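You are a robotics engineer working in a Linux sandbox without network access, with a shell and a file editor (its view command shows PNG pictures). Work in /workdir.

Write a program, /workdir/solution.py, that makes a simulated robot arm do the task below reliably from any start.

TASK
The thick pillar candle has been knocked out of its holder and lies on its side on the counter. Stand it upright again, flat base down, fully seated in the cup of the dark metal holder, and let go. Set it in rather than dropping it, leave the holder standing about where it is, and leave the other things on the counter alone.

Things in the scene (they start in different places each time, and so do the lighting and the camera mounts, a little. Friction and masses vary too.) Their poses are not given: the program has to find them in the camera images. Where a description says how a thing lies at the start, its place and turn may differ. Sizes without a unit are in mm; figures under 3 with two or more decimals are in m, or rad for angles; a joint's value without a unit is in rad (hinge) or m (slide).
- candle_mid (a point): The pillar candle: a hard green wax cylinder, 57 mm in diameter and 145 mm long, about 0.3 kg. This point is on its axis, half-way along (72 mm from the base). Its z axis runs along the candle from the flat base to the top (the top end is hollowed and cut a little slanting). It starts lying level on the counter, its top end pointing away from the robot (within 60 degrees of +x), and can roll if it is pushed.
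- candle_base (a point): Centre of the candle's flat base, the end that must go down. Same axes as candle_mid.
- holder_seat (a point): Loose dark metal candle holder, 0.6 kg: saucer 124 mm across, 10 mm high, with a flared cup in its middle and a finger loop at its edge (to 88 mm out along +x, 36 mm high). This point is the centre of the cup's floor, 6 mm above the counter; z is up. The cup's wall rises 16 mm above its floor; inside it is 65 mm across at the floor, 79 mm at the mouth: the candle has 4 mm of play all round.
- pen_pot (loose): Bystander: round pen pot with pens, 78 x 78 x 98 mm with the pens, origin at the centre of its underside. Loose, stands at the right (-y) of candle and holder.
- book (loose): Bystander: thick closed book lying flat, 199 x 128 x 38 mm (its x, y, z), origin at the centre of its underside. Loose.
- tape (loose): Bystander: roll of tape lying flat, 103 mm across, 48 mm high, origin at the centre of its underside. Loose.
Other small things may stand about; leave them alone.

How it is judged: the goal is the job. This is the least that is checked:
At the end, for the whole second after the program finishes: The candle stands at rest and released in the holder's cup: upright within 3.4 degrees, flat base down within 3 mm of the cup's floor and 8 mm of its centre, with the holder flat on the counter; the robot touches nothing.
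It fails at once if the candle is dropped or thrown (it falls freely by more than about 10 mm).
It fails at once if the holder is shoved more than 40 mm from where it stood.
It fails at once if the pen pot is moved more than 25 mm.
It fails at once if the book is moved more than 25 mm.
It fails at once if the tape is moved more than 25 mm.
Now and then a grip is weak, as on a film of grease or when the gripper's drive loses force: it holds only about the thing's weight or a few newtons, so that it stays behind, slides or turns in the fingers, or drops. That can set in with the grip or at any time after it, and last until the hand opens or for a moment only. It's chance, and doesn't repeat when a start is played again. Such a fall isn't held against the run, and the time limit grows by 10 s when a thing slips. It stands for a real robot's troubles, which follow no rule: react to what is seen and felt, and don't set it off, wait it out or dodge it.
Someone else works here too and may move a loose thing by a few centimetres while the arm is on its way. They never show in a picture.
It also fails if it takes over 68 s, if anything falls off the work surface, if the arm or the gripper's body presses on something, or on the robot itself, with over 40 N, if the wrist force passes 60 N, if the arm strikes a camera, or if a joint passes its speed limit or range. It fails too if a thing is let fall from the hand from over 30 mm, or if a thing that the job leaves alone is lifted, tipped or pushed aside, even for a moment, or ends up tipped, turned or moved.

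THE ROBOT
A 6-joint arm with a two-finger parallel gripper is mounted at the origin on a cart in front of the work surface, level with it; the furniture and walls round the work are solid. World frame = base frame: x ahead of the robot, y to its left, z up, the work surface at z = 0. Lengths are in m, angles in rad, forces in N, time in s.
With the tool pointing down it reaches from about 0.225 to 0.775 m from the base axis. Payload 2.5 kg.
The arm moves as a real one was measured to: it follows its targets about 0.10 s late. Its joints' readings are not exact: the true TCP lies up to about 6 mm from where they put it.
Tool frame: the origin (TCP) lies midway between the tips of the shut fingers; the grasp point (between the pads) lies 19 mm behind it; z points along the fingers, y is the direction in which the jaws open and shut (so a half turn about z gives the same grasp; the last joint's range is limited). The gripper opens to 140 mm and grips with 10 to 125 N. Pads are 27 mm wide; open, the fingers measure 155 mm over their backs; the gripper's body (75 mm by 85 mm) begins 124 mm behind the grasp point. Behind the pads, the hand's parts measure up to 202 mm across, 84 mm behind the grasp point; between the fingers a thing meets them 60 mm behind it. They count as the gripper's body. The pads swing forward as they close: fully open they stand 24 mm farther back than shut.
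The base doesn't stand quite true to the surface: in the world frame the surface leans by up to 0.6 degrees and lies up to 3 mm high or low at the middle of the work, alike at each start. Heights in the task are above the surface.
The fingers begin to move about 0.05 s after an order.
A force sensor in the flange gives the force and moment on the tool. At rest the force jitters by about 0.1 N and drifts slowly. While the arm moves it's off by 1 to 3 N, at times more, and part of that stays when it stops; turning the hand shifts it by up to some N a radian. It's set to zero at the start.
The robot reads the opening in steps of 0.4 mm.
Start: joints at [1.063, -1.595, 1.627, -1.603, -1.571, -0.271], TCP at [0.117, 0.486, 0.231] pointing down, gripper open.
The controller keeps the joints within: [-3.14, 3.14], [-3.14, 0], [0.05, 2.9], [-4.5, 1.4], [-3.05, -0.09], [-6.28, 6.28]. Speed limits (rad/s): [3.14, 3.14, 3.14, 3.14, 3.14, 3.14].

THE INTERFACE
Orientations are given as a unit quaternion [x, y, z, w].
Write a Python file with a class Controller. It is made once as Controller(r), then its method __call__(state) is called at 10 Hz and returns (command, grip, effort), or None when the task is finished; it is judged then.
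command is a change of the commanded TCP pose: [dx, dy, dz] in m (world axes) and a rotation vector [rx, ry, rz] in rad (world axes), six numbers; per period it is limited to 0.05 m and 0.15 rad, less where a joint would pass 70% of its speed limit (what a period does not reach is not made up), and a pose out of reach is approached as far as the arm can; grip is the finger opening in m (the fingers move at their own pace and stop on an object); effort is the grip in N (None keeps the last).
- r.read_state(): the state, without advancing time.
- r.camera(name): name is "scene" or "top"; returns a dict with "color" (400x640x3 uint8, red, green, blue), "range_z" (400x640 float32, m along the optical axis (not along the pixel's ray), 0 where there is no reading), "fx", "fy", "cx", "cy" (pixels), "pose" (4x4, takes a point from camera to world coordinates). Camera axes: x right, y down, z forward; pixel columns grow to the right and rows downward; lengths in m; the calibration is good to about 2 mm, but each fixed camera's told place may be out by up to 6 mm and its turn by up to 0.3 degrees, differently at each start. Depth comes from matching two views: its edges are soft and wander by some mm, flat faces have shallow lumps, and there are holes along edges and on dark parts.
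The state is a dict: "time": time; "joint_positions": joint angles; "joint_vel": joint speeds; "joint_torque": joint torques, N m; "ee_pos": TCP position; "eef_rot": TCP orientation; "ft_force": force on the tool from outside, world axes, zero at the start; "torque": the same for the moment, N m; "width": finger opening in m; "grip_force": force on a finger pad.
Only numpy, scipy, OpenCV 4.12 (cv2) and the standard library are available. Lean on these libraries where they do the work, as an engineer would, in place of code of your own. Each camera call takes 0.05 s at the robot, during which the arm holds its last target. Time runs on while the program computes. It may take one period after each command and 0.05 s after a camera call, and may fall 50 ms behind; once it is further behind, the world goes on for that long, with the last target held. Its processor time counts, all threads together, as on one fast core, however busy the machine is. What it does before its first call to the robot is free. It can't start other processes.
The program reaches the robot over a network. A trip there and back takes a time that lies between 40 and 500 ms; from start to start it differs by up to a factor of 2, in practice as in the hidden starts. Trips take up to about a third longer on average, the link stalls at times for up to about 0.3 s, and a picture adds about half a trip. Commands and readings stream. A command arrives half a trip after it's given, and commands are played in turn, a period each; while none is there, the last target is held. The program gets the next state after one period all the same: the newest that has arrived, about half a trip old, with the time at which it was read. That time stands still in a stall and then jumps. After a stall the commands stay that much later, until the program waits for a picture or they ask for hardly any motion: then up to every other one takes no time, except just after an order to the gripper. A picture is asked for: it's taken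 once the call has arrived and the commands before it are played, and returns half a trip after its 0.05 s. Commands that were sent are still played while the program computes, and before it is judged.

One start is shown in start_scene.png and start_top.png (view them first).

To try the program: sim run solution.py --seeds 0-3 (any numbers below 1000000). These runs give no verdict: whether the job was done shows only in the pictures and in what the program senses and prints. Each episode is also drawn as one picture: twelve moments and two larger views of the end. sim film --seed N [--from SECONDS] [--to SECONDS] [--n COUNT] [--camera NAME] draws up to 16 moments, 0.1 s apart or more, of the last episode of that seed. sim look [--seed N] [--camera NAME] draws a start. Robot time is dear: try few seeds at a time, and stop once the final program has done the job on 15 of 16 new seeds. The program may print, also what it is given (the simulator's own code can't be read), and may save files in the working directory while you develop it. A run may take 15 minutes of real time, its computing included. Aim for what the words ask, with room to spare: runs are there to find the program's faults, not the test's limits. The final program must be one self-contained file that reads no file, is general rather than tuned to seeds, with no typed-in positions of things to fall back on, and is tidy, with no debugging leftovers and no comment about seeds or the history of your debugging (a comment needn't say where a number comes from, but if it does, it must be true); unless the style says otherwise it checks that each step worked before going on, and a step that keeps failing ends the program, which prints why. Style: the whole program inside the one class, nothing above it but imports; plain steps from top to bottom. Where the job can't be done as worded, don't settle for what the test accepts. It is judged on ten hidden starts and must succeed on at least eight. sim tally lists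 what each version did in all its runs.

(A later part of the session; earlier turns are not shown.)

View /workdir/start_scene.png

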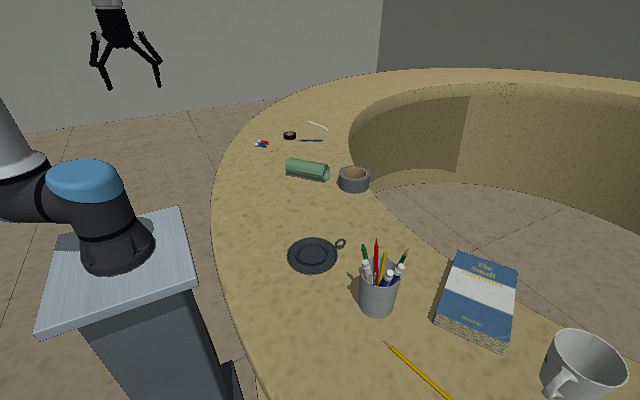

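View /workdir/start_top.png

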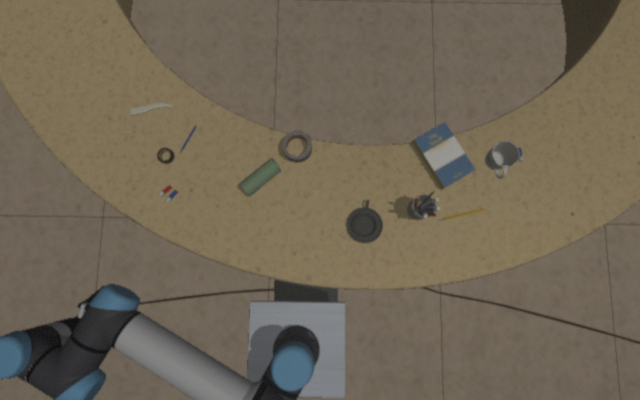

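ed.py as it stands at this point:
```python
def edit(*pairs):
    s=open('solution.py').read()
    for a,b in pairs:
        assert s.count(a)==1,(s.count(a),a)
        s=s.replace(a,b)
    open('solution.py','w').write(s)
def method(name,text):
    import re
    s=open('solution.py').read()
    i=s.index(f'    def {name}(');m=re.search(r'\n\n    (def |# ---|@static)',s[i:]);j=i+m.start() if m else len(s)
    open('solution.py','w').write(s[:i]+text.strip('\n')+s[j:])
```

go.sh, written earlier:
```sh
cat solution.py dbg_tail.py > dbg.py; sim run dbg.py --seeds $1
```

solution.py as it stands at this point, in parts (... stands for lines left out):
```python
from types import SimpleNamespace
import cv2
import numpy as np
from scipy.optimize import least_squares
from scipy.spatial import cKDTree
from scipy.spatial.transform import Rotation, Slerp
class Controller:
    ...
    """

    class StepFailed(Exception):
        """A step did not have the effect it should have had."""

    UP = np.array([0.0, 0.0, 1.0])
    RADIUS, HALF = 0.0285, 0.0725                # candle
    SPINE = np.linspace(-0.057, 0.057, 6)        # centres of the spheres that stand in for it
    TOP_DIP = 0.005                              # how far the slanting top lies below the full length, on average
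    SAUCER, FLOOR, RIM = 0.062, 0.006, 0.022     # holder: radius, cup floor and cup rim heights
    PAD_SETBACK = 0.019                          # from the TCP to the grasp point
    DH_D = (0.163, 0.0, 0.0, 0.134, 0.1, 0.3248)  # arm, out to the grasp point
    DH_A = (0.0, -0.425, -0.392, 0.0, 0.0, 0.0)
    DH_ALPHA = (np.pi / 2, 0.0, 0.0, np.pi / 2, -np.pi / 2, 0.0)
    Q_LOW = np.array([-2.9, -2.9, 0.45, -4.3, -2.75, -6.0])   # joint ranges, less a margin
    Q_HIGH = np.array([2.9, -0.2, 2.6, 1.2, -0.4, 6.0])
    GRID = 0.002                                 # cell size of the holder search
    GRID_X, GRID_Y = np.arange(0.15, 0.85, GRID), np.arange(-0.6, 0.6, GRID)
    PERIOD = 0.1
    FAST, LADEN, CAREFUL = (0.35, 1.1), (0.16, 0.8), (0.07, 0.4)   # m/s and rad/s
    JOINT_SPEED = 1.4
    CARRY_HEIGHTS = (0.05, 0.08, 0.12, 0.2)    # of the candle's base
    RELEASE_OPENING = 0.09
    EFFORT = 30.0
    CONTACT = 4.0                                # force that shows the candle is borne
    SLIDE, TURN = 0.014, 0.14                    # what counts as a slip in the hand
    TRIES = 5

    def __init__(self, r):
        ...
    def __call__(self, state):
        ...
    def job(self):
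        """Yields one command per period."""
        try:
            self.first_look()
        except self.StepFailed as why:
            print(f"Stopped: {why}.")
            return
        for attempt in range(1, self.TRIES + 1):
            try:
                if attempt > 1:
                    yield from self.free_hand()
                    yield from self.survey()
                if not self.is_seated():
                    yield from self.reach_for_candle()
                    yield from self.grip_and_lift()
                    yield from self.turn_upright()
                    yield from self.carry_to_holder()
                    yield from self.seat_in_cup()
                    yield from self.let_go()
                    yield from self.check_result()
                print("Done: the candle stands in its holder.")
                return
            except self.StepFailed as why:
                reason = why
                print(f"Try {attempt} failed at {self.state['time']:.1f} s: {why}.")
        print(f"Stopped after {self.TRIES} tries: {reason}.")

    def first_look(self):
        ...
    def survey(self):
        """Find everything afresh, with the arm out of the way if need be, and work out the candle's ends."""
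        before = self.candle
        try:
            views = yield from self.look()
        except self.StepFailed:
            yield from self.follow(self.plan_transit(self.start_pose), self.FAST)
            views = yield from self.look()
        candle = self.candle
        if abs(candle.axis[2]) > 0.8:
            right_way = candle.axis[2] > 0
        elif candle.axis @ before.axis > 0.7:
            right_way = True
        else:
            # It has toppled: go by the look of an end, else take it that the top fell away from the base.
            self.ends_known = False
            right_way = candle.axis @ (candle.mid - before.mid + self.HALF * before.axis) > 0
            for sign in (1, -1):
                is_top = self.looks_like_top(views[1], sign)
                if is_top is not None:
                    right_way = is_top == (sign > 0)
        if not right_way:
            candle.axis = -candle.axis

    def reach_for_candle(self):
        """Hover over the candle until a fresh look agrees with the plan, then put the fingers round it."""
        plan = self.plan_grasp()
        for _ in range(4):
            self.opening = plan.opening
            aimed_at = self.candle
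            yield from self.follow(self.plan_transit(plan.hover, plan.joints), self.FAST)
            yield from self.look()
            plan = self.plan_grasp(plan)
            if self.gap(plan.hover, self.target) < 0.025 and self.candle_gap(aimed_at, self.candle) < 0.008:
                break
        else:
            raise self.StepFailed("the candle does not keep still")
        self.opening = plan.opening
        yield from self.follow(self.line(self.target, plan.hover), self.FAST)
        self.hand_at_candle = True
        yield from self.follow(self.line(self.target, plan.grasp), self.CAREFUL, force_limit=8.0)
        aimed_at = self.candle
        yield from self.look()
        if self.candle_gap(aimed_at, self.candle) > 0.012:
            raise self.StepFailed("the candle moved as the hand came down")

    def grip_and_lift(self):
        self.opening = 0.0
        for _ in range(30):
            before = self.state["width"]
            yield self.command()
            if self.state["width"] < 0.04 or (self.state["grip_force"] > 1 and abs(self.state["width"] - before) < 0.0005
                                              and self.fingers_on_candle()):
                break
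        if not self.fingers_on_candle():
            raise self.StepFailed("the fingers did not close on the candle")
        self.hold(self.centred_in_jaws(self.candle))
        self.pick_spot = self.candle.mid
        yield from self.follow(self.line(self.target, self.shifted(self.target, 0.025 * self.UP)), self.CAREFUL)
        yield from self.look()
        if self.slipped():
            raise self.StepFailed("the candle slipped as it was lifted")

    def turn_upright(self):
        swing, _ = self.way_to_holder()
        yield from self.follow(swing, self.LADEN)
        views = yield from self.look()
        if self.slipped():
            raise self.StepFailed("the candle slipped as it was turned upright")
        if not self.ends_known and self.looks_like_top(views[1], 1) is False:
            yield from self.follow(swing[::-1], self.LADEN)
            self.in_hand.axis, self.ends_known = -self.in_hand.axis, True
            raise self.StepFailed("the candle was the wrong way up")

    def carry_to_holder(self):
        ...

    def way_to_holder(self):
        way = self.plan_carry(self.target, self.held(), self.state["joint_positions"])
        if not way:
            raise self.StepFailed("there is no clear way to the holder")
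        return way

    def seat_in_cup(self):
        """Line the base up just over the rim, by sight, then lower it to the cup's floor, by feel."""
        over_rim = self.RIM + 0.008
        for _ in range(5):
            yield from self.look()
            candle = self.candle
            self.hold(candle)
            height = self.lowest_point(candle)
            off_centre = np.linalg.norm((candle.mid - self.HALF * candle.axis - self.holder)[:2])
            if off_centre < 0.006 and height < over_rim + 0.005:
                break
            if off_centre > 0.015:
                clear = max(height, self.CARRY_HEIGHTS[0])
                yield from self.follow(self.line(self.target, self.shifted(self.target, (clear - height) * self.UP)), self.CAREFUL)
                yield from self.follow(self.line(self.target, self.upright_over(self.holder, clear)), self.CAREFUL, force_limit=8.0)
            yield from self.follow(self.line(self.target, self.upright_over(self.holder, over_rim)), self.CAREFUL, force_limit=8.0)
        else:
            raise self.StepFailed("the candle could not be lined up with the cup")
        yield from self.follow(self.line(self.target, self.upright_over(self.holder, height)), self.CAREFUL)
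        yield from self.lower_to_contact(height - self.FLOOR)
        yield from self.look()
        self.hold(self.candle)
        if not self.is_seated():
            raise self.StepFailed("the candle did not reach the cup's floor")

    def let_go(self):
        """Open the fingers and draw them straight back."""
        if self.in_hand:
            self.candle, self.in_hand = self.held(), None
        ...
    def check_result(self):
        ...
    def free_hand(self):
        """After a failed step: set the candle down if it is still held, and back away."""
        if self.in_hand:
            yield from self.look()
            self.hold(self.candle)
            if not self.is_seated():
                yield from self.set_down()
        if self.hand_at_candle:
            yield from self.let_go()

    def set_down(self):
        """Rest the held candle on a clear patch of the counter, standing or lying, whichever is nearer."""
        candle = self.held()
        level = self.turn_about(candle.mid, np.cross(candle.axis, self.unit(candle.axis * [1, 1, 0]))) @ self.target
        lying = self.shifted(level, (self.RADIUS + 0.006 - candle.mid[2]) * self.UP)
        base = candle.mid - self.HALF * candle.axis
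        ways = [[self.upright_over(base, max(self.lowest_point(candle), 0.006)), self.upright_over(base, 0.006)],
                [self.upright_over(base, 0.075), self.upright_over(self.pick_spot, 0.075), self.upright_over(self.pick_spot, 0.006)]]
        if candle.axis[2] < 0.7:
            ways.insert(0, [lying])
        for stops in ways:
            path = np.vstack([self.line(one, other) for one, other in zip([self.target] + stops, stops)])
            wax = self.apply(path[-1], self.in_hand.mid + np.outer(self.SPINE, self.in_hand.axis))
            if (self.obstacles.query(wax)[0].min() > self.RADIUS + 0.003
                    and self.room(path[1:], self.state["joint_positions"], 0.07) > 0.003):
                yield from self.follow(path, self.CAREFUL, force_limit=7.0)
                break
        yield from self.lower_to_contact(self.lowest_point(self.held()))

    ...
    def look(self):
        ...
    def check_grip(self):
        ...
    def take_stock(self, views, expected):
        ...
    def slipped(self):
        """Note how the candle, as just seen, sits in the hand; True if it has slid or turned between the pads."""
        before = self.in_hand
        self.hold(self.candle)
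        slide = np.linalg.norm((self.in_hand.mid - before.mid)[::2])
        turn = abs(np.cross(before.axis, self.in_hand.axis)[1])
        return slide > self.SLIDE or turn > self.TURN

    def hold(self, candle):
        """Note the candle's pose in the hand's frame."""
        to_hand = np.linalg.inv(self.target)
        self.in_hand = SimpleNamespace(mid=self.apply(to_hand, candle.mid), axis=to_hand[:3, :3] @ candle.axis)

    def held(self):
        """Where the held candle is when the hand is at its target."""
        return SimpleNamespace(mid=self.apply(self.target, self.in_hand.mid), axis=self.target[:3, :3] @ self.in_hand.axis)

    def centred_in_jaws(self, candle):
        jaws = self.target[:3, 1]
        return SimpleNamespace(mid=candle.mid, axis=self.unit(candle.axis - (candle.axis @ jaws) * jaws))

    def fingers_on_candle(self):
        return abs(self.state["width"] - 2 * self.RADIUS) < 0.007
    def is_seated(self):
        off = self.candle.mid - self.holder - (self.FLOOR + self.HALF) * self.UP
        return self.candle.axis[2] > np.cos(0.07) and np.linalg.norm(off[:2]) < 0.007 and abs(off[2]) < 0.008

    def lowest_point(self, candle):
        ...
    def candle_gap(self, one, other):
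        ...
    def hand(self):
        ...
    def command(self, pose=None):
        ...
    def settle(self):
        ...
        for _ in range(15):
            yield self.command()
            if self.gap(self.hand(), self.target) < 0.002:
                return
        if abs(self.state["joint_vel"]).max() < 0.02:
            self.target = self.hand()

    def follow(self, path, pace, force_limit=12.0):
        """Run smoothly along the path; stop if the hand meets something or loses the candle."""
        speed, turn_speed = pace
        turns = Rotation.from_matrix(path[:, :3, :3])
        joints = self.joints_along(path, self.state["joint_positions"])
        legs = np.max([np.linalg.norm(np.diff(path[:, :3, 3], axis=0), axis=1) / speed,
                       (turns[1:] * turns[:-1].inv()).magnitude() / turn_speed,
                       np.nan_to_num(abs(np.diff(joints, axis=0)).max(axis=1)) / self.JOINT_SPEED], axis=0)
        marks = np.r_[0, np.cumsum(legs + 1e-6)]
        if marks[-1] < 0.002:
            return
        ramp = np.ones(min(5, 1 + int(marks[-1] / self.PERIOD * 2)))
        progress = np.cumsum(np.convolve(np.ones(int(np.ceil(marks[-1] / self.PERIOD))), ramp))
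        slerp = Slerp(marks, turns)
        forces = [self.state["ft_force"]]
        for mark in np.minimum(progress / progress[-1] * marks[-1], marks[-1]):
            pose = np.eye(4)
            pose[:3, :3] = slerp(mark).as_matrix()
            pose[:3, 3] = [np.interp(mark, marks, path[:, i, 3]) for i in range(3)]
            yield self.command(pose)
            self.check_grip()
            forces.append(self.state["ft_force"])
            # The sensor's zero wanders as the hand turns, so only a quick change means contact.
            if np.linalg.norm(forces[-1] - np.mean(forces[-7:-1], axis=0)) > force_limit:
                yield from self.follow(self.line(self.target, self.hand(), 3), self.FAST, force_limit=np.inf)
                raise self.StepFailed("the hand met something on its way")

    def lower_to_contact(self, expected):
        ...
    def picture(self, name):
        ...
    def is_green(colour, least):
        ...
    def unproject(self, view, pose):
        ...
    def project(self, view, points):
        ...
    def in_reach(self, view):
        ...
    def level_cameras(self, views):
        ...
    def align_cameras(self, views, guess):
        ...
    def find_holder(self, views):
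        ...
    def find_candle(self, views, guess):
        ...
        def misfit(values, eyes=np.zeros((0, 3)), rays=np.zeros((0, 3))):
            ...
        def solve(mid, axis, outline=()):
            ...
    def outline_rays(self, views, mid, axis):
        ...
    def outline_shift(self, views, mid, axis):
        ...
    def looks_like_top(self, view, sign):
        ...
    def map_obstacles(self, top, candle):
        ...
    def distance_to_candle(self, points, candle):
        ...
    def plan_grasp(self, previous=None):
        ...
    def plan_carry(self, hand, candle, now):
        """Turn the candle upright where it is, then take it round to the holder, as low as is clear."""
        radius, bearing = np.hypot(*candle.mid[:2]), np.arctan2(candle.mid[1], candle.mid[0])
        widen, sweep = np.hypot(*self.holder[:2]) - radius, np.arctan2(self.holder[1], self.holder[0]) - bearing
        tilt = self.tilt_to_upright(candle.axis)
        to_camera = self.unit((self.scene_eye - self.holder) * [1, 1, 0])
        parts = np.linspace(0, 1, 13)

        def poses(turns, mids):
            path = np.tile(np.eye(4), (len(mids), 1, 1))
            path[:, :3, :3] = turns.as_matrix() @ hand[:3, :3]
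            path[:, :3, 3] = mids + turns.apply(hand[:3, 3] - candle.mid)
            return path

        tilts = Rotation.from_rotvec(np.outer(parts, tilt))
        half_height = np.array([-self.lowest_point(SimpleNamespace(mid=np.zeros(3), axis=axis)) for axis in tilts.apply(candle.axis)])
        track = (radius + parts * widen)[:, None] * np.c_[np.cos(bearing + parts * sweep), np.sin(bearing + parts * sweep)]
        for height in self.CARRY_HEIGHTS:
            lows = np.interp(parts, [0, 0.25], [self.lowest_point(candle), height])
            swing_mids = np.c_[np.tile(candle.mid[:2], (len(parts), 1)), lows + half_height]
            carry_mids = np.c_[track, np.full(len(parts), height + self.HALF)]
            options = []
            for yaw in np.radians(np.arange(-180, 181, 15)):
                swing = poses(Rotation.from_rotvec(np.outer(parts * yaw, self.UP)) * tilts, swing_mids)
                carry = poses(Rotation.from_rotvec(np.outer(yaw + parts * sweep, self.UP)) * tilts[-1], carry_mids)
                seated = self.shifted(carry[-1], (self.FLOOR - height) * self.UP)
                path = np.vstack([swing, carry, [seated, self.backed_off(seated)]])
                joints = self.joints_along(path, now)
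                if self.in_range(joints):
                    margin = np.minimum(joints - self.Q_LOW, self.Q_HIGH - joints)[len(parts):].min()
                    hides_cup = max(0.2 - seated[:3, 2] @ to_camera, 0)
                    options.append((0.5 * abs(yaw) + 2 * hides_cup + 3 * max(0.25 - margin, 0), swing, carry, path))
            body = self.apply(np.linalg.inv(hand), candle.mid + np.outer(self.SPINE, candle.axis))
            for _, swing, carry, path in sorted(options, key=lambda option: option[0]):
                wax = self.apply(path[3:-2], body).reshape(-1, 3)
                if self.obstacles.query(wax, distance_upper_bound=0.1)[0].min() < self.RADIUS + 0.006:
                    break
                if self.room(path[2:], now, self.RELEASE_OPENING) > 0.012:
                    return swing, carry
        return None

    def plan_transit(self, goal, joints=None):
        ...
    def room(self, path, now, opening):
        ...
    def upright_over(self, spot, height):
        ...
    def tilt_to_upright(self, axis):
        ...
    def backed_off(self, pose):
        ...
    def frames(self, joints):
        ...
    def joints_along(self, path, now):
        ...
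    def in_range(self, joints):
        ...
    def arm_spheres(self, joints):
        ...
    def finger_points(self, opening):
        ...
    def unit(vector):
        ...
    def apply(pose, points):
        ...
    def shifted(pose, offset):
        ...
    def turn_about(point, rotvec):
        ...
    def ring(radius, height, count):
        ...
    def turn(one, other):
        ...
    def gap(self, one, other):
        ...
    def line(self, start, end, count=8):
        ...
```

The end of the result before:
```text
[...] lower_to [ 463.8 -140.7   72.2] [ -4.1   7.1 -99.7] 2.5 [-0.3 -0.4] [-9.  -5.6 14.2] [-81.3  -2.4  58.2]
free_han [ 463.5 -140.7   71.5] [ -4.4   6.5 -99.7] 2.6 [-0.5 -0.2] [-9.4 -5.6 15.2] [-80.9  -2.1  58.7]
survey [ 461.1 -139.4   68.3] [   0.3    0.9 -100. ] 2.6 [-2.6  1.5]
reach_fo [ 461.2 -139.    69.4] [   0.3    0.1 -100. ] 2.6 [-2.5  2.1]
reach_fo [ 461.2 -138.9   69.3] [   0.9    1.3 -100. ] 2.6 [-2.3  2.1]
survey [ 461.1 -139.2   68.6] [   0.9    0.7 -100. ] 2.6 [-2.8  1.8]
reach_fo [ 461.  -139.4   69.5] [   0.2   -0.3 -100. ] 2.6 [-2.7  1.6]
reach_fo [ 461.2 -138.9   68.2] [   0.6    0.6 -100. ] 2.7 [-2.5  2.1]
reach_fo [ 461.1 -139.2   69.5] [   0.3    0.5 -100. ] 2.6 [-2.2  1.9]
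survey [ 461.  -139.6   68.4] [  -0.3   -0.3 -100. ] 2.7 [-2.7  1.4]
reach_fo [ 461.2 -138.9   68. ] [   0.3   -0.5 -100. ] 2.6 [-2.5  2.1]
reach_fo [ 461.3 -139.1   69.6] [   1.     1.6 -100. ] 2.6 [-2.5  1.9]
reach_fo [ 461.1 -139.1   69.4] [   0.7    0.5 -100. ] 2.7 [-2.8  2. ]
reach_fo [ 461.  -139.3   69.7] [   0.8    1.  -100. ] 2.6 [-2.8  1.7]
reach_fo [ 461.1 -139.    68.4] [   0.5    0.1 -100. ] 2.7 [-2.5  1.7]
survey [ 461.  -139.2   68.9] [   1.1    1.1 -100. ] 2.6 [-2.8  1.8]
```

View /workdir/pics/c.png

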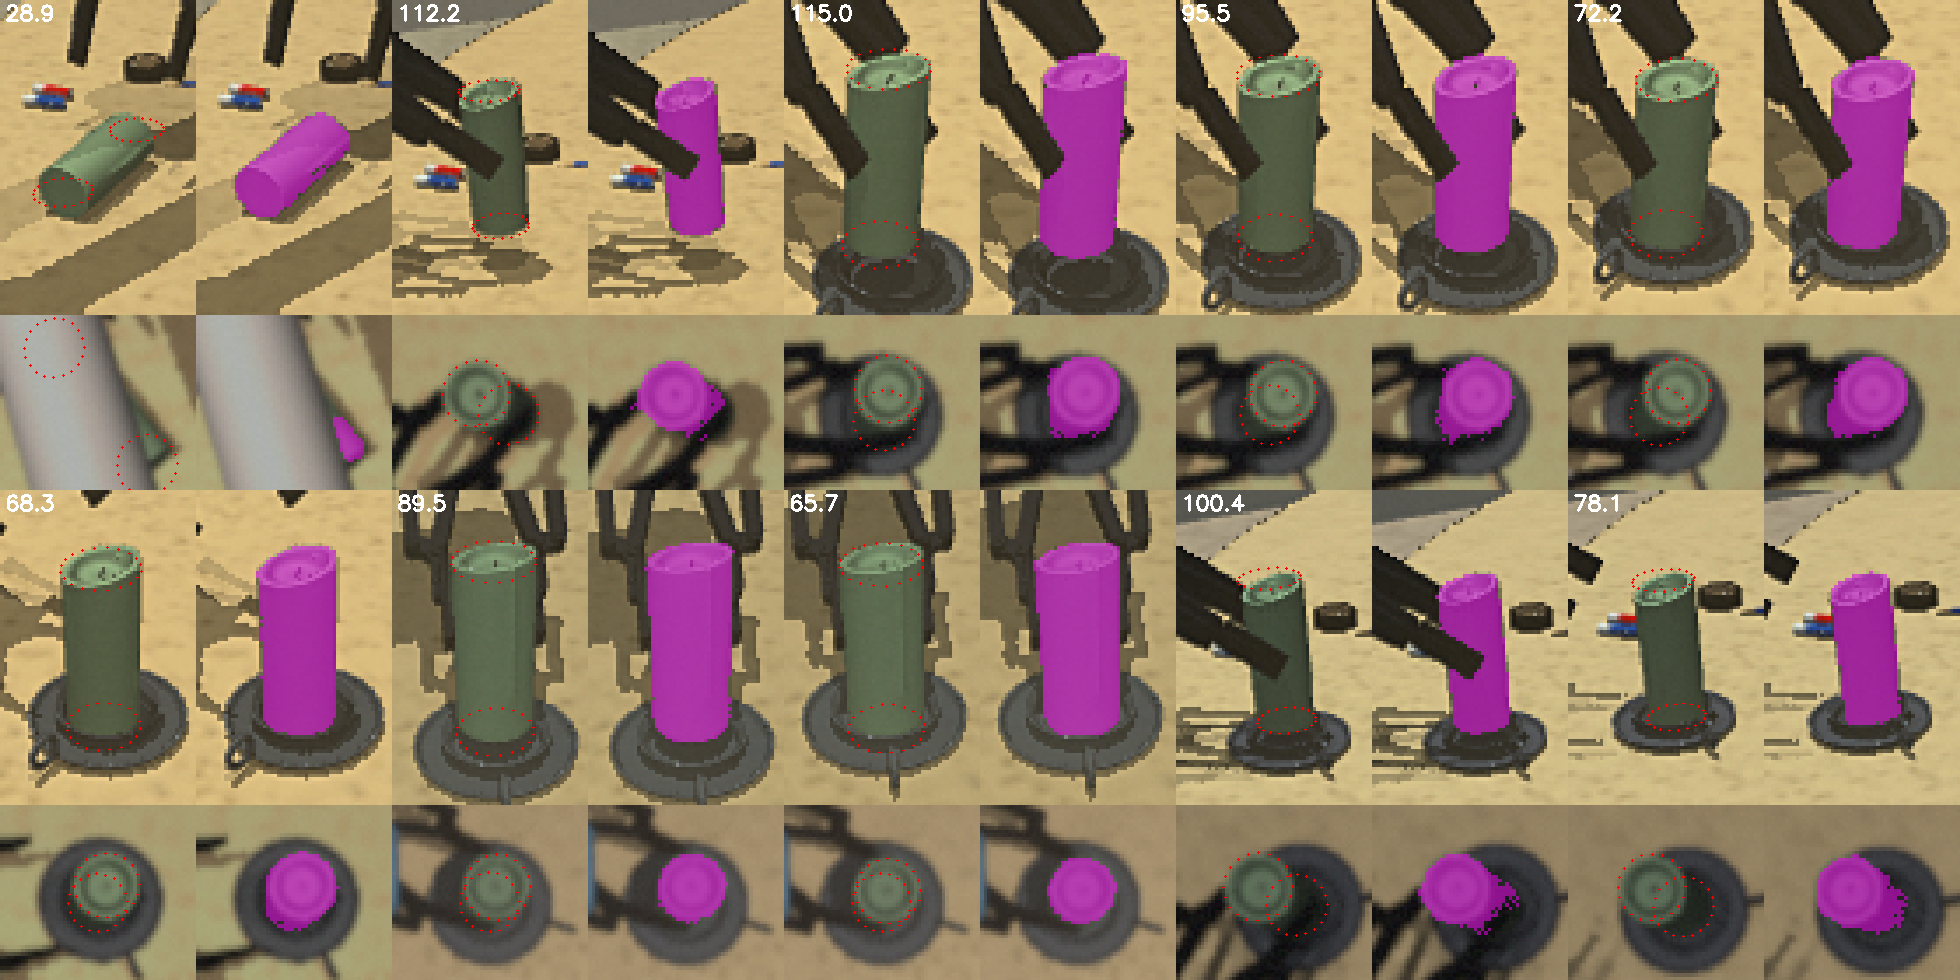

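```bash
cd /workdir; python3 - <<'E'
from ed import *
method('seat_in_cup','''
    def seat_in_cup(self):
        """Line the base up just over the rim, by sight, then lower it to the cup's floor, by feel."""
        over_rim = self.RIM + 0.008
        lowered = False
        for _ in range(8):
            yield from self.look()
            self.update_grip()
            if lowered and self.is_seated():
                return
            candle = self.held()
            height = self.lowest_point(candle)
            off_centre = np.linalg.norm((candle.mid - self.HALF * candle.axis - self.holder)[:2])
            if not lowered and off_centre < 0.006 and height < over_rim + 0.005:
                yield from self.move_through([self.upright_over(self.holder, height)])
                yield from self.lower_to_contact(max(height - self.FLOOR, 0))
                lowered = True
                continue
            clear = max(height, over_rim if off_centre < 0.025 else self.CARRY_HEIGHTS[0])
            stops = [self.shifted(self.target, (clear - height) * self.UP), self.upright_over(self.holder, clear)]
            yield from self.move_through(stops + [self.upright_over(self.holder, over_rim)])
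            lowered = False
        raise self.StepFailed("the candle could not be seated in the cup")
''')
method('slipped','''
    def update_grip(self):
        """Note how the candle, as just seen, sits in the hand; True if it has slid or turned between the pads."""
        before = self.in_hand
        self.hold(self.candle)
        slide = np.linalg.norm((self.in_hand.mid - before.mid)[::2])
        turn = np.linalg.norm(self.in_hand.axis - before.axis)
        if turn < 0.05:
            self.in_hand.axis = self.unit(self.in_hand.axis + before.axis)
        return slide > self.SLIDE or turn > self.TURN
''')
method('hold','''
    def hold(self, candle):
        """Note the candle's pose in the hand's frame; the pads keep its axis square to the jaws."""
        to_hand = np.linalg.inv(self.target)
        axis = self.unit(to_hand[:3, :3] @ candle.axis * [1, 0, 1])
        self.in_hand = SimpleNamespace(mid=self.apply(to_hand, candle.mid), axis=axis)
''')
method('centred_in_jaws','''
    def wax_in_hand(self, hand, candle):
        """Points on the candle's surface, in the frame of the hand that holds it."""
        discs = [self.ring(self.RADIUS, along, 10) for along in np.linspace(-self.HALF, self.HALF, 7)]
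        points = np.vstack(discs + [self.ring(self.RADIUS / 2, -self.HALF, 4)])
        points = candle.mid + Rotation.from_rotvec(-self.tilt_to_upright(candle.axis)).apply(points)
        return self.apply(np.linalg.inv(hand), points)
''')
s=open('solution.py').read().replace("self.slipped()","self.update_grip()");open('solution.py','w').write(s)
edit(("self.hold(self.centred_in_jaws(self.candle))","self.hold(self.candle)"),
("""            self.hold(self.candle)
            if not self.is_seated():
                yield from self.set_down()""","""            self.update_grip()
            if self.is_seated():
                yield from self.lower_to_contact(0.0)
            else:
                yield from self.set_down()"""),
("    SPINE = np.linspace(-0.057, 0.057, 6)        # centres of the spheres that stand in for it\n",""),
("TOP_DIP = 0.005","TOP_DIP = 0.006"),("abs(off[2]) < 0.008","-0.012 < off[2] < 0.008"),
("CARRY_HEIGHTS = (0.05,","CARRY_HEIGHTS = (0.06,"),
("""            path = np.vstack([self.line(one, other) for one, other in zip([self.target] + stops, stops)])
            wax = self.apply(path[-1], self.in_hand.mid + np.outer(self.SPINE, self.in_hand.axis))
            if (self.obstacles.query(wax)[0].min() > self.RADIUS + 0.003
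                    and self.room(path[1:], self.state["joint_positions"], 0.07) > 0.003):
                yield from self.follow(path, self.CAREFUL, force_limit=7.0)
""","""            wax = self.apply(stops[-1], self.wax_in_hand(self.target, candle))
            if self.obstacles.query(wax)[0].min() > 0.005 and self.room(np.array(stops), self.state["joint_positions"], 0.07) > 0.003:
                yield from self.move_through(stops)
"""),
("""            body = self.apply(np.linalg.inv(hand), candle.mid + np.outer(self.SPINE, candle.axis))
""",""),
("        tilts = Rotation","        wax = self.wax_in_hand(hand, candle)\n        tilts = Rotation"),
("""                wax = self.apply(path[3:-2], body).reshape(-1, 3)
                if self.obstacles.query(wax, distance_upper_bound=0.1)[0].min() < self.RADIUS + 0.006:
                    break
                if self.room(""","""                wax_room = self.obstacles.query(self.apply(path[3:-2], wax), distance_upper_bound=0.02)[0].min()
                if wax_room > 0.015 and self.room("""),
("""        if not right_way:
            candle.axis = -candle.axis
""","""        if not right_way:
            self.take_stock(views, SimpleNamespace(mid=candle.mid, axis=-candle.axis))
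"""),
("    def follow(",'''    def move_through(self, stops):
        """Go carefully, in straight lines, through the poses."""
        path = np.vstack([self.line(one, other) for one, other in zip([self.target] + stops, stops)])
        yield from self.follow(path, self.CAREFUL, force_limit=7.0)

    def follow('''),
("yield from self.follow(self.line(self.target, plan.grasp), self.CAREFUL, force_limit=8.0)","yield from self.move_through([plan.grasp])"),
)
E
rm data/r*.pkl; sh go.sh 11-18 | cut -c1-150
```

```text
seed 11: ran (23.84 s, 0.82 s of it while the program computed)
  peaks (forces smoothed over 0.04 s; joint_speed as a share of its limit): {'wrist_N': 8.35, 'joint_speed': 0.27}
  printed:
    0.0  H[ 400.1 -263.6] C[493.3  34.4  28.1] ax[ 64.7 -76.3   1.2] seen 2.7 w139.9 gf0 [None, 0.044]
    3.9 reach_ H[ 400.5 -263.2] C[493.6  34.5  28. ] ax[ 64.3 -76.6   1.6] seen 2.7 w105.1 gf0 d[ 0.3  0.1 -0.1] gap 0.8 [None, 0.046]
    6.7 reach_ H[ 400.4 -262.9] C[493.6  34.   27.8] ax[ 64.1 -76.7   1.3] seen 2.3 w105.1 gf0 d[-0.  -0.4 -0.2] gap 0.7 [None, 0.044]
    8.6 grip_a H[ 400.2 -262.8] C[488.9  31.1  53.1] ax[ 61.1 -79.1   3. ] seen 2.3 w55.9 gf30 d[-4.7 -2.9  0.3] gap 8.6 inhand [-1.8  5.7  3.5] [None
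    11.8 turn_u H[ 400.1 -263.6] C[491.6  28.7 136.7] ax[  0.1  -1.9 100. ] seen 2.2 w55.9 gf30 d[ 2.7 -2.4  4.2] gap 6.3 [None, 0.232]
    14.9 seat_i H[ 400.7 -264.4] C[ 400.9 -266.7  131.7] ax[-3.5 -0.  99.9] seen 4.0 w55.9 gf30 d[ 0.8 -3.1 -0.8] gap 4.6 [None, 0.219]
    16.5 seat_i H[ 400.5 -263.8] C[ 400.7 -265.2  102.8] ax[ -3.   -0.7 100. ] seen 3.8 w55.9 gf30 d[-0.1 -0.7  0.3] gap 2.6 [None, 0.207]
    20.3 lower_ H[ 400.4 -263.9] C[ 401.2 -264.3   72.2] ax[-2.7  1.7 99.9] seen 3.6 w55.9 gf30 d[ 0.7 -0.5 -7.2] gap 7.8 [None, 0.203]
    22.4 check_ H[ 400.2 -263.9] C[ 401.8 -264.    72. ] ax[ -1.    0.5 100. ] seen 3.6 w90.0 gf0 d[ 0.6  0.3 -0.2] gap 1.5 [None, 0.211]
    Done: the candle stands in its holder.
    log 2 t 21.925
seed 12: ran (27.27 s, 0.83 s of it while the program computed)
  peaks (forces smoothed over 0.04 s; joint_speed as a share of its limit): {'wrist_N': 7.8, 'joint_speed': 0.38}
  printed:
    0.0  H[ 587.1 -206. ] C[598.3 159.4  28.1] ax[93.3 36.1  0.2] seen 2.0 w139.9 gf0 [0.054, None]
    4.5 reach_ H[ 587.2 -206.1] C[597.8 158.9  28.4] ax[93.4 35.7  0.6] seen 1.0 w105.1 gf0 d[-0.5 -0.4  0.4] gap 1.1 [0.034, None]
    7.5 reach_ H[ 587.2 -206.1] C[596.8 156.9  28.8] ax[93.8 34.5 -0.3] seen 1.2 w105.1 gf0 d[-1.  -2.   0.4] gap 3.0 [0.029, None]
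    9.8 grip_a H[ 587.2 -206. ] C[597.6 156.5  53. ] ax[93.6 35.2  0.1] seen 1.0 w55.9 gf30 d[ 0.8 -0.4 -0.8] gap 1.3 inhand [-2.6  2.2  3.9] [0.035, 
    13.6 turn_u H[ 587.1 -206.2] C[605.5 157.3 150.3] ax[-3.1 -1.7 99.9] seen 1.7 w55.9 gf31 d[ 7.8  0.8 -2.2] gap 10.5 [None, 0.21]
    17.4 seat_i H[ 588.2 -206.7] C[ 587.1 -205.4  153.8] ax[ -1.3   0.5 100. ] seen 3.0 w55.9 gf31 d[-0.   0.8  1.3] gap 2.0 [None, 0.254]
    19.5 seat_i H[ 588.6 -206.9] C[ 588.3 -206.5  100.7] ax[-2.3 -3.  99.9] seen 2.8 w55.9 gf31 d[ 0.2  0.2 -1.8] gap 3.4 [None, 0.205]
    23.4 lower_ H[ 588.  -206.6] C[ 589.  -206.9   77.5] ax[ -1.2  -0.6 100. ] seen 2.6 w55.9 gf31 d[ 0.5 -0.  -1.9] gap 2.3 [None, 0.183]
    25.8 check_ H[ 588.  -206.9] C[ 590.4 -206.6   76.8] ax[  0.5  -1.3 100. ] seen 2.8 w90.0 gf0 d[ 1.3  0.3 -0.7] gap 1.9 [None, 0.185]
    Done: the candle stands in its holder.
    log 0 t 25.1917
seed 13: ran (25.49 s, 0.81 s of it while the program computed)
  peaks (forces smoothed over 0.04 s; joint_speed as a share of its limit): {'wrist_N': 6.8, 'joint_speed': 0.39}; upsets: ['candle was moved 32 mm at
  printed:
    0.0  H[ 566.6 -247. ] C[559.1 131.5  28.2] ax[ 80.3 -59.5   0.5] seen 2.5 w139.9 gf0 [None, None]
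    3.6 reach_ H[ 566.6 -246.9] C[541.5 105.2  28.3] ax[ 80.7 -59.    0.4] seen 2.5 w105.1 gf0 d[-17.7 -26.3   0. ] gap 32.2 [None, None]
    4.7 reach_ H[ 566.5 -247.1] C[541.5 105.4  27.9] ax[ 80.8 -58.9  -0.2] seen 2.6 w105.1 gf0 d[ 0.   0.2 -0.4] gap 0.8 [None, None]
    7.4 reach_ H[ 566.6 -246.9] C[542.3 104.6  27.9] ax[ 79.7 -60.4   0.5] seen 2.1 w105.1 gf0 d[ 0.8 -0.8  0. ] gap 2.0 [None, None]
    9.4 grip_a H[ 566.6 -246.9] C[542.1 106.1  52.7] ax[ 79.9 -60.1   0.2] seen 2.1 w55.6 gf30 d[-0.2  1.6 -0.2] gap 2.5 inhand [-1.1 -1.   3.5] [None
    12.5 turn_u H[ 566.5 -247. ] C[550.1 100.8 135.9] ax[ -1.7  -2.3 100. ] seen 1.9 w55.2 gf33 d[ 8.  -5.4  3.4] gap 10.5 [None, 0.164]
    15.9 seat_i H[ 567.1 -247.2] C[ 567.2 -245.4  130.3] ax[ -1.1  -1.5 100. ] seen 3.3 w55.2 gf33 d[ 0.7  1.6 -2.2] gap 3.7 [None, 0.157]
    17.4 seat_i H[ 567.3 -247. ] C[ 567.  -247.3  103.4] ax[ -1.3  -1.  100. ] seen 3.1 w55.2 gf33 d[-0.  -0.2  0.9] gap 1.6 [None, 0.187]
    21.4 lower_ H[ 567.3 -247.2] C[ 567.6 -247.6   78.1] ax[ -1.6  -0.6 100. ] seen 2.9 w55.2 gf33 d[ 0.2 -0.5 -0.4] gap 1.4 [None, 0.176]
    24.1 check_ H[ 567.2 -247.2] C[ 567.9 -247.6   77.1] ax[  0.6  -1.2 100. ] seen 3.1 w90.0 gf0 d[ 0.3 -0.  -0.9] gap 1.5 [None, 0.177]
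    Done: the candle stands in its holder.
    log 3 t 23.575
seed 14: ran (28.67 s, 0.89 s of it while the program computed)
  peaks (forces smoothed over 0.04 s; joint_speed as a share of its limit): {'wrist_N': 7.34, 'joint_speed': 0.33}
  printed:
    0.0  H[543.4 261.3] C[ 432.5 -211.    28. ] ax[68.  73.3  1. ] seen 3.6 w139.9 gf0 [0.01, None]
    4.5 reach_ H[543.1 261.3] C[ 432.3 -210.6   27.7] ax[67.8 73.5 -0.5] seen 3.2 w105.1 gf0 d[-0.2  0.4 -0.4] gap 1.6 [0.009, None]
    7.4 reach_ H[543.5 261.3] C[ 432.1 -210.6   27.8] ax[67.9 73.4  0.1] seen 2.8 w105.1 gf0 d[-0.2  0.   0.1] gap 0.7 [0.009, None]
    9.6 grip_a H[543.5 261.7] C[ 430.5 -208.9   52.2] ax[67.9 73.4  0.8] seen 2.7 w55.9 gf30 d[-1.6  1.8 -0.6] gap 2.7 inhand [-1.  -2.5  3.7] [0.012,
    14.5 turn_u H[543.4 260.7] C[ 429.2 -206.1  130.9] ax[ -1.    0.4 100. ] seen 3.6 w55.9 gf31 d[-1.2  2.8 -1.6] gap 4.0 [None, 0.15]
    19.1 seat_i H[544.  262.5] C[547.7 264.9 132.8] ax[-1.4 -3.6 99.9] seen 1.7 w55.9 gf31 d[4.3 4.2 0.3] gap 8.7 [None, 0.087]
    20.8 seat_i H[543.6 261.7] C[544.  262.8 101.5] ax[-0.8 -3.1 99.9] seen 1.7 w55.9 gf31 d[-0.   0.3 -1. ] gap 2.8 [None, 0.092]
    24.9 lower_ H[543.4 261.5] C[544.5 262.2  80. ] ax[ -0.5  -1.  100. ] seen 1.6 w55.9 gf31 d[0.9 0.5 2. ] gap 2.7 [None, 0.099]
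    27.2 check_ H[543.8 261.4] C[544.4 261.6  79.9] ax[  0.6  -2.6 100. ] seen 1.9 w90.0 gf0 d[-0.1 -0.6 -0.1] gap 2.5 [None, 0.089]
    Done: the candle stands in its holder.
    log 1 t 26.65
seed 15: ran (25.57 s, 0.83 s of it while the program computed)
  peaks (forces smoothed over 0.04 s; joint_speed as a share of its limit): {'wrist_N': 7.68, 'joint_speed': 0.26}
  printed:
    0.0  H[ 501.3 -289.2] C[578.5  94.9  28.2] ax[ 57.  -82.1   1. ] seen 2.5 w139.9 gf0 [None, 0.273]
    4.4 reach_ H[ 501.4 -289.3] C[578.8  95.5  28. ] ax[ 57.1 -82.1   0.8] seen 2.5 w105.1 gf0 d[ 0.3  0.6 -0.2] gap 0.8 [None, 0.126]
    7.2 reach_ H[ 501.4 -289.1] C[578.5  95.1  28.2] ax[ 56.9 -82.2   1.7] seen 2.0 w105.1 gf0 d[-0.3 -0.4  0.3] gap 1.1 [None, 0.112]
    9.3 grip_a H[ 501.5 -289.1] C[581.1  97.9  52.1] ax[ 55.1 -83.4   3. ] seen 2.0 w55.6 gf31 d[ 2.6  2.8 -1.1] gap 5.9 inhand [-1.4 -3.3  4.5] [None
    12.5 turn_u H[ 501.4 -289.2] C[582.8  96.6 132.4] ax[  0.3  -3.1 100. ] seen 1.7 w55.6 gf31 d[ 1.8 -1.3 -0.1] gap 4.1 [None, 0.236]
    16.3 seat_i H[ 501.5 -289.6] C[ 500.5 -288.2  130. ] ax[ -0.8  -0.7 100. ] seen 3.7 w55.6 gf31 d[-0.9  1.  -2.5] gap 3.0 [None, 0.235]
    17.9 seat_i H[ 502.  -289.8] C[ 501.6 -289.3  102.3] ax[ -0.8  -0.7 100. ] seen 3.4 w55.6 gf31 d[ 0.1  0.3 -0.2] gap 1.1 [None, 0.198]
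    21.8 lower_ H[ 501.8 -290. ] C[ 501.8 -290.3   75.8] ax[ -1.2   0.9 100. ] seen 3.3 w55.6 gf31 d[-0.2 -0.5 -2.6] gap 2.9 [None, 0.161]
    24.1 check_ H[ 501.9 -289.9] C[ 501.8 -289.6   74.2] ax[ -1.   -0.2 100. ] seen 3.3 w90.0 gf0 d[-0.   0.7 -1.7] gap 2.1 [None, 0.149]
    Done: the candle stands in its holder.
    log 5 t 23.6083
seed 16: ran (26.03 s, 0.9 s of it while the program computed)
  peaks (forces smoothed over 0.04 s; joint_speed as a share of its limit): {'wrist_N': 7.98, 'joint_speed': 0.3}; upsets: ['candle was moved 20 mm at
  printed:
    0.0  H[524.3 188.7] C[ 574.2 -201.1   28.9] ax[ 82.6 -56.4   1. ] seen 3.1 w139.9 gf0 [None, None]
    4.6 reach_ H[524.3 188.4] C[ 594.1 -205.1   28.8] ax[ 81.8 -57.5   2.3] seen 2.9 w105.1 gf0 d[19.9 -4.  -0.1] gap 20.8 [None, None]
    5.5 reach_ H[524.2 188.5] C[ 593.9 -205.1   28.9] ax[ 82.6 -56.3   0.9] seen 3.0 w105.1 gf0 d[-0.2 -0.   0.1] gap 1.6 [None, None]
    8.2 reach_ H[524.3 188.6] C[ 593.7 -205.3   29. ] ax[ 81.9 -57.4   1.8] seen 2.2 w105.1 gf0 d[-0.3 -0.1  0.2] gap 1.5 [None, None]
    10.0 grip_a H[524.3 188.3] C[ 592.5 -206.3   53.4] ax[ 82.3 -56.8   1.8] seen 2.4 w55.6 gf30 d[-1.1 -1.1 -0.6] gap 2.0 inhand [14.9  1.8 -7.5] [No
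    13.3 turn_u H[524.5 187.4] C[ 597.1 -209.2  133.3] ax[  0.3  -1.6 100. ] seen 2.8 w55.6 gf30 d[ 4.5 -2.8  0.8] gap 6.2 [None, 0.245]
    17.1 seat_i H[524.5 188.6] C[524.9 188.1 130.6] ax[ -0.5  -2.2 100. ] seen 1.7 w55.6 gf30 d[ 0.4  0.8 -1.9] gap 3.1 [None, 0.17]
    18.6 seat_i H[524.2 188. ] C[524.1 188.1 102.6] ax[  1.6   0.8 100. ] seen 1.6 w55.6 gf30 d[-0.4 -0.4  0.1] gap 1.8 [None, 0.186]
    22.5 lower_ H[524.4 188.3] C[525.3 187.9  78.2] ax[  0.5   1.9 100. ] seen 1.6 w55.6 gf30 d[ 1.1 -0.  -0.5] gap 2.1 [None, 0.166]
    24.6 check_ H[524.5 188.5] C[525.5 187.1  78.9] ax[  1.2   0.6 100. ] seen 1.8 w90.0 gf0 d[ 0.2 -0.9  0.7] gap 1.6 [None, 0.177]
    Done: the candle stands in its holder.
    log 6 t 24.1583
seed 17: ran (22.91 s, 0.87 s of it while the program computed)
  peaks (forces smoothed over 0.04 s; joint_speed as a share of its limit): {'wrist_N': 5.97, 'joint_speed': 0.34}
  printed:
    0.0  H[ 530.6 -200.8] C[519.   47.8  27.8] ax[ 87.5 -48.3   1.6] seen 2.6 w139.9 gf0 [None, None]
    3.7 reach_ H[ 531.2 -199.8] C[519.1  47.5  28.1] ax[ 87.1 -49.    2.7] seen 2.6 w105.1 gf0 d[ 0.1 -0.3  0.3] gap 1.4 [None, None]
    6.3 reach_ H[ 531.2 -199.7] C[518.4  47.1  27.7] ax[ 85.4 -52.    2.8] seen 2.0 w105.1 gf0 d[-0.7 -0.5 -0.3] gap 3.2 [None, None]
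    8.2 grip_a H[ 531.1 -199.8] C[519.5  50.5  52.3] ax[ 83.3 -55.2   2.4] seen 2.1 w55.6 gf32 d[ 1.1  3.4 -0.5] gap 8.8 inhand [-1.8 -2.8  4.6] [None
    11.3 turn_u H[ 530.7 -200.7] C[520.1  53.1 135. ] ax[ 1.5 -3.9 99.9] seen 2.0 w55.6 gf32 d[0.6 2.6 2.5] gap 6.0 [None, 0.129]
    14.1 seat_i H[ 531.6 -201.3] C[ 529.  -201.7  130.7] ax[-2.2 -2.7 99.9] seen 2.9 w55.6 gf32 d[-1.6 -1.  -1.8] gap 4.7 [None, 0.164]
    15.8 seat_i H[ 531.4 -201.1] C[ 531.4 -201.2  102.9] ax[ -0.   -0.2 100. ] seen 2.8 w55.6 gf32 d[-0.2  0.   0.4] gap 0.5 [None, 0.171]
    19.5 lower_ H[ 531.  -200.9] C[ 531.8 -201.6   78.4] ax[ -0.4  -1.  100. ] seen 2.6 w55.6 gf33 d[ 0.4 -0.4 -0.4] gap 1.2 [None, 0.15]
    21.5 check_ H[ 530.9 -201.4] C[ 531.8 -201.    77.5] ax[  0.   -2.2 100. ] seen 2.8 w90.0 gf0 d[ 0.   0.7 -0.9] gap 2.1 [None, 0.161]
    Done: the candle stands in its holder.
    log 4 t 21.0667
seed 18: ran (27.75 s, 0.97 s of it while the program computed)
  peaks (forces smoothed over 0.04 s; joint_speed as a share of its limit): {'wrist_N': 7.25, 'joint_speed': 0.37}; upsets: ['candle was moved 35 mm a
  printed:
    0.0  H[428.9 226.7] C[ 439.2 -288.1   28.7] ax[ 62.4 -78.1   1.2] seen 3.6 w139.9 gf0 [None, None]
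    4.8 reach_ H[429.  226.6] C[ 470.2 -272.3   28.7] ax[ 62.6 -78.    1.3] seen 3.0 w105.1 gf0 d[31.1 15.9  0. ] gap 35.0 [None, None]
    6.5 reach_ H[428.9 226.8] C[ 469.9 -272.1   28.5] ax[ 62.3 -78.2   1.8] seen 3.6 w105.1 gf0 d[-0.3  0.2 -0.2] gap 0.6 [None, None]
    9.2 reach_ H[429.  226.7] C[ 469.6 -271.8   28.6] ax[ 62.4 -78.1   2. ] seen 2.9 w105.1 gf0 d[-0.4  0.3  0.2] gap 0.5 [None, None]
    11.2 grip_a H[429.  226.8] C[ 470.8 -270.3   53.2] ax[ 61.8 -78.6   2.2] seen 3.2 w55.9 gf30 d[ 1.3  1.6 -0.4] gap 2.5 inhand [-1.9 -1.8  4.1] [No
    14.5 turn_u H[429.  226.7] C[ 475.  -268.8  127. ] ax[-1.5 -3.7 99.9] seen 3.6 w55.9 gf30 d[ 4.2  1.5 -5.5] gap 8.6 [None, 0.189]
    18.9 seat_i H[428.7 227.2] C[433.3 223.8 135.1] ax[-0.8 -3.2 99.9] seen 1.8 w55.9 gf30 d[ 4.4 -2.9  2.6] gap 6.9 [None, 0.164]
    20.6 seat_i H[428.3 226.9] C[428.9 228.1 101.6] ax[ -0.3  -0.3 100. ] seen 1.8 w55.9 gf30 d[ 0.2  0.9 -0.9] gap 1.5 [None, 0.17]
    24.3 lower_ H[428.6 226.6] C[428.5 226.8  78.2] ax[  0.6   1.3 100. ] seen 1.6 w55.9 gf31 d[ 0.1 -0.  -0.5] gap 1.2 [None, 0.156]
    26.3 check_ H[429.  226.9] C[428.6 225.8  77.5] ax[  1.4  -0.4 100. ] seen 1.9 w90.0 gf0 d[ 0.2 -1.  -0.7] gap 2.0 [None, 0.137]
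    Done: the candle stands in its holder.
    log 7 t 25.8583
seed 11 drawn, picture: /workdir/pics/film_25_11.png
seed 12 drawn, picture: /workdir/pics/film_25_12.png
seed 13 drawn, picture: /workdir/pics/film_25_13.png
seed 14 drawn, picture: /workdir/pics/film_25_14.png
seed 15 drawn, picture: /workdir/pics/film_25_15.png
seed 16 drawn, picture: /workdir/pics/film_25_16.png
seed 17 drawn, picture: /workdir/pics/film_25_17.png
seed 18 drawn, picture: /workdir/pics/film_25_18.png
8 run
```

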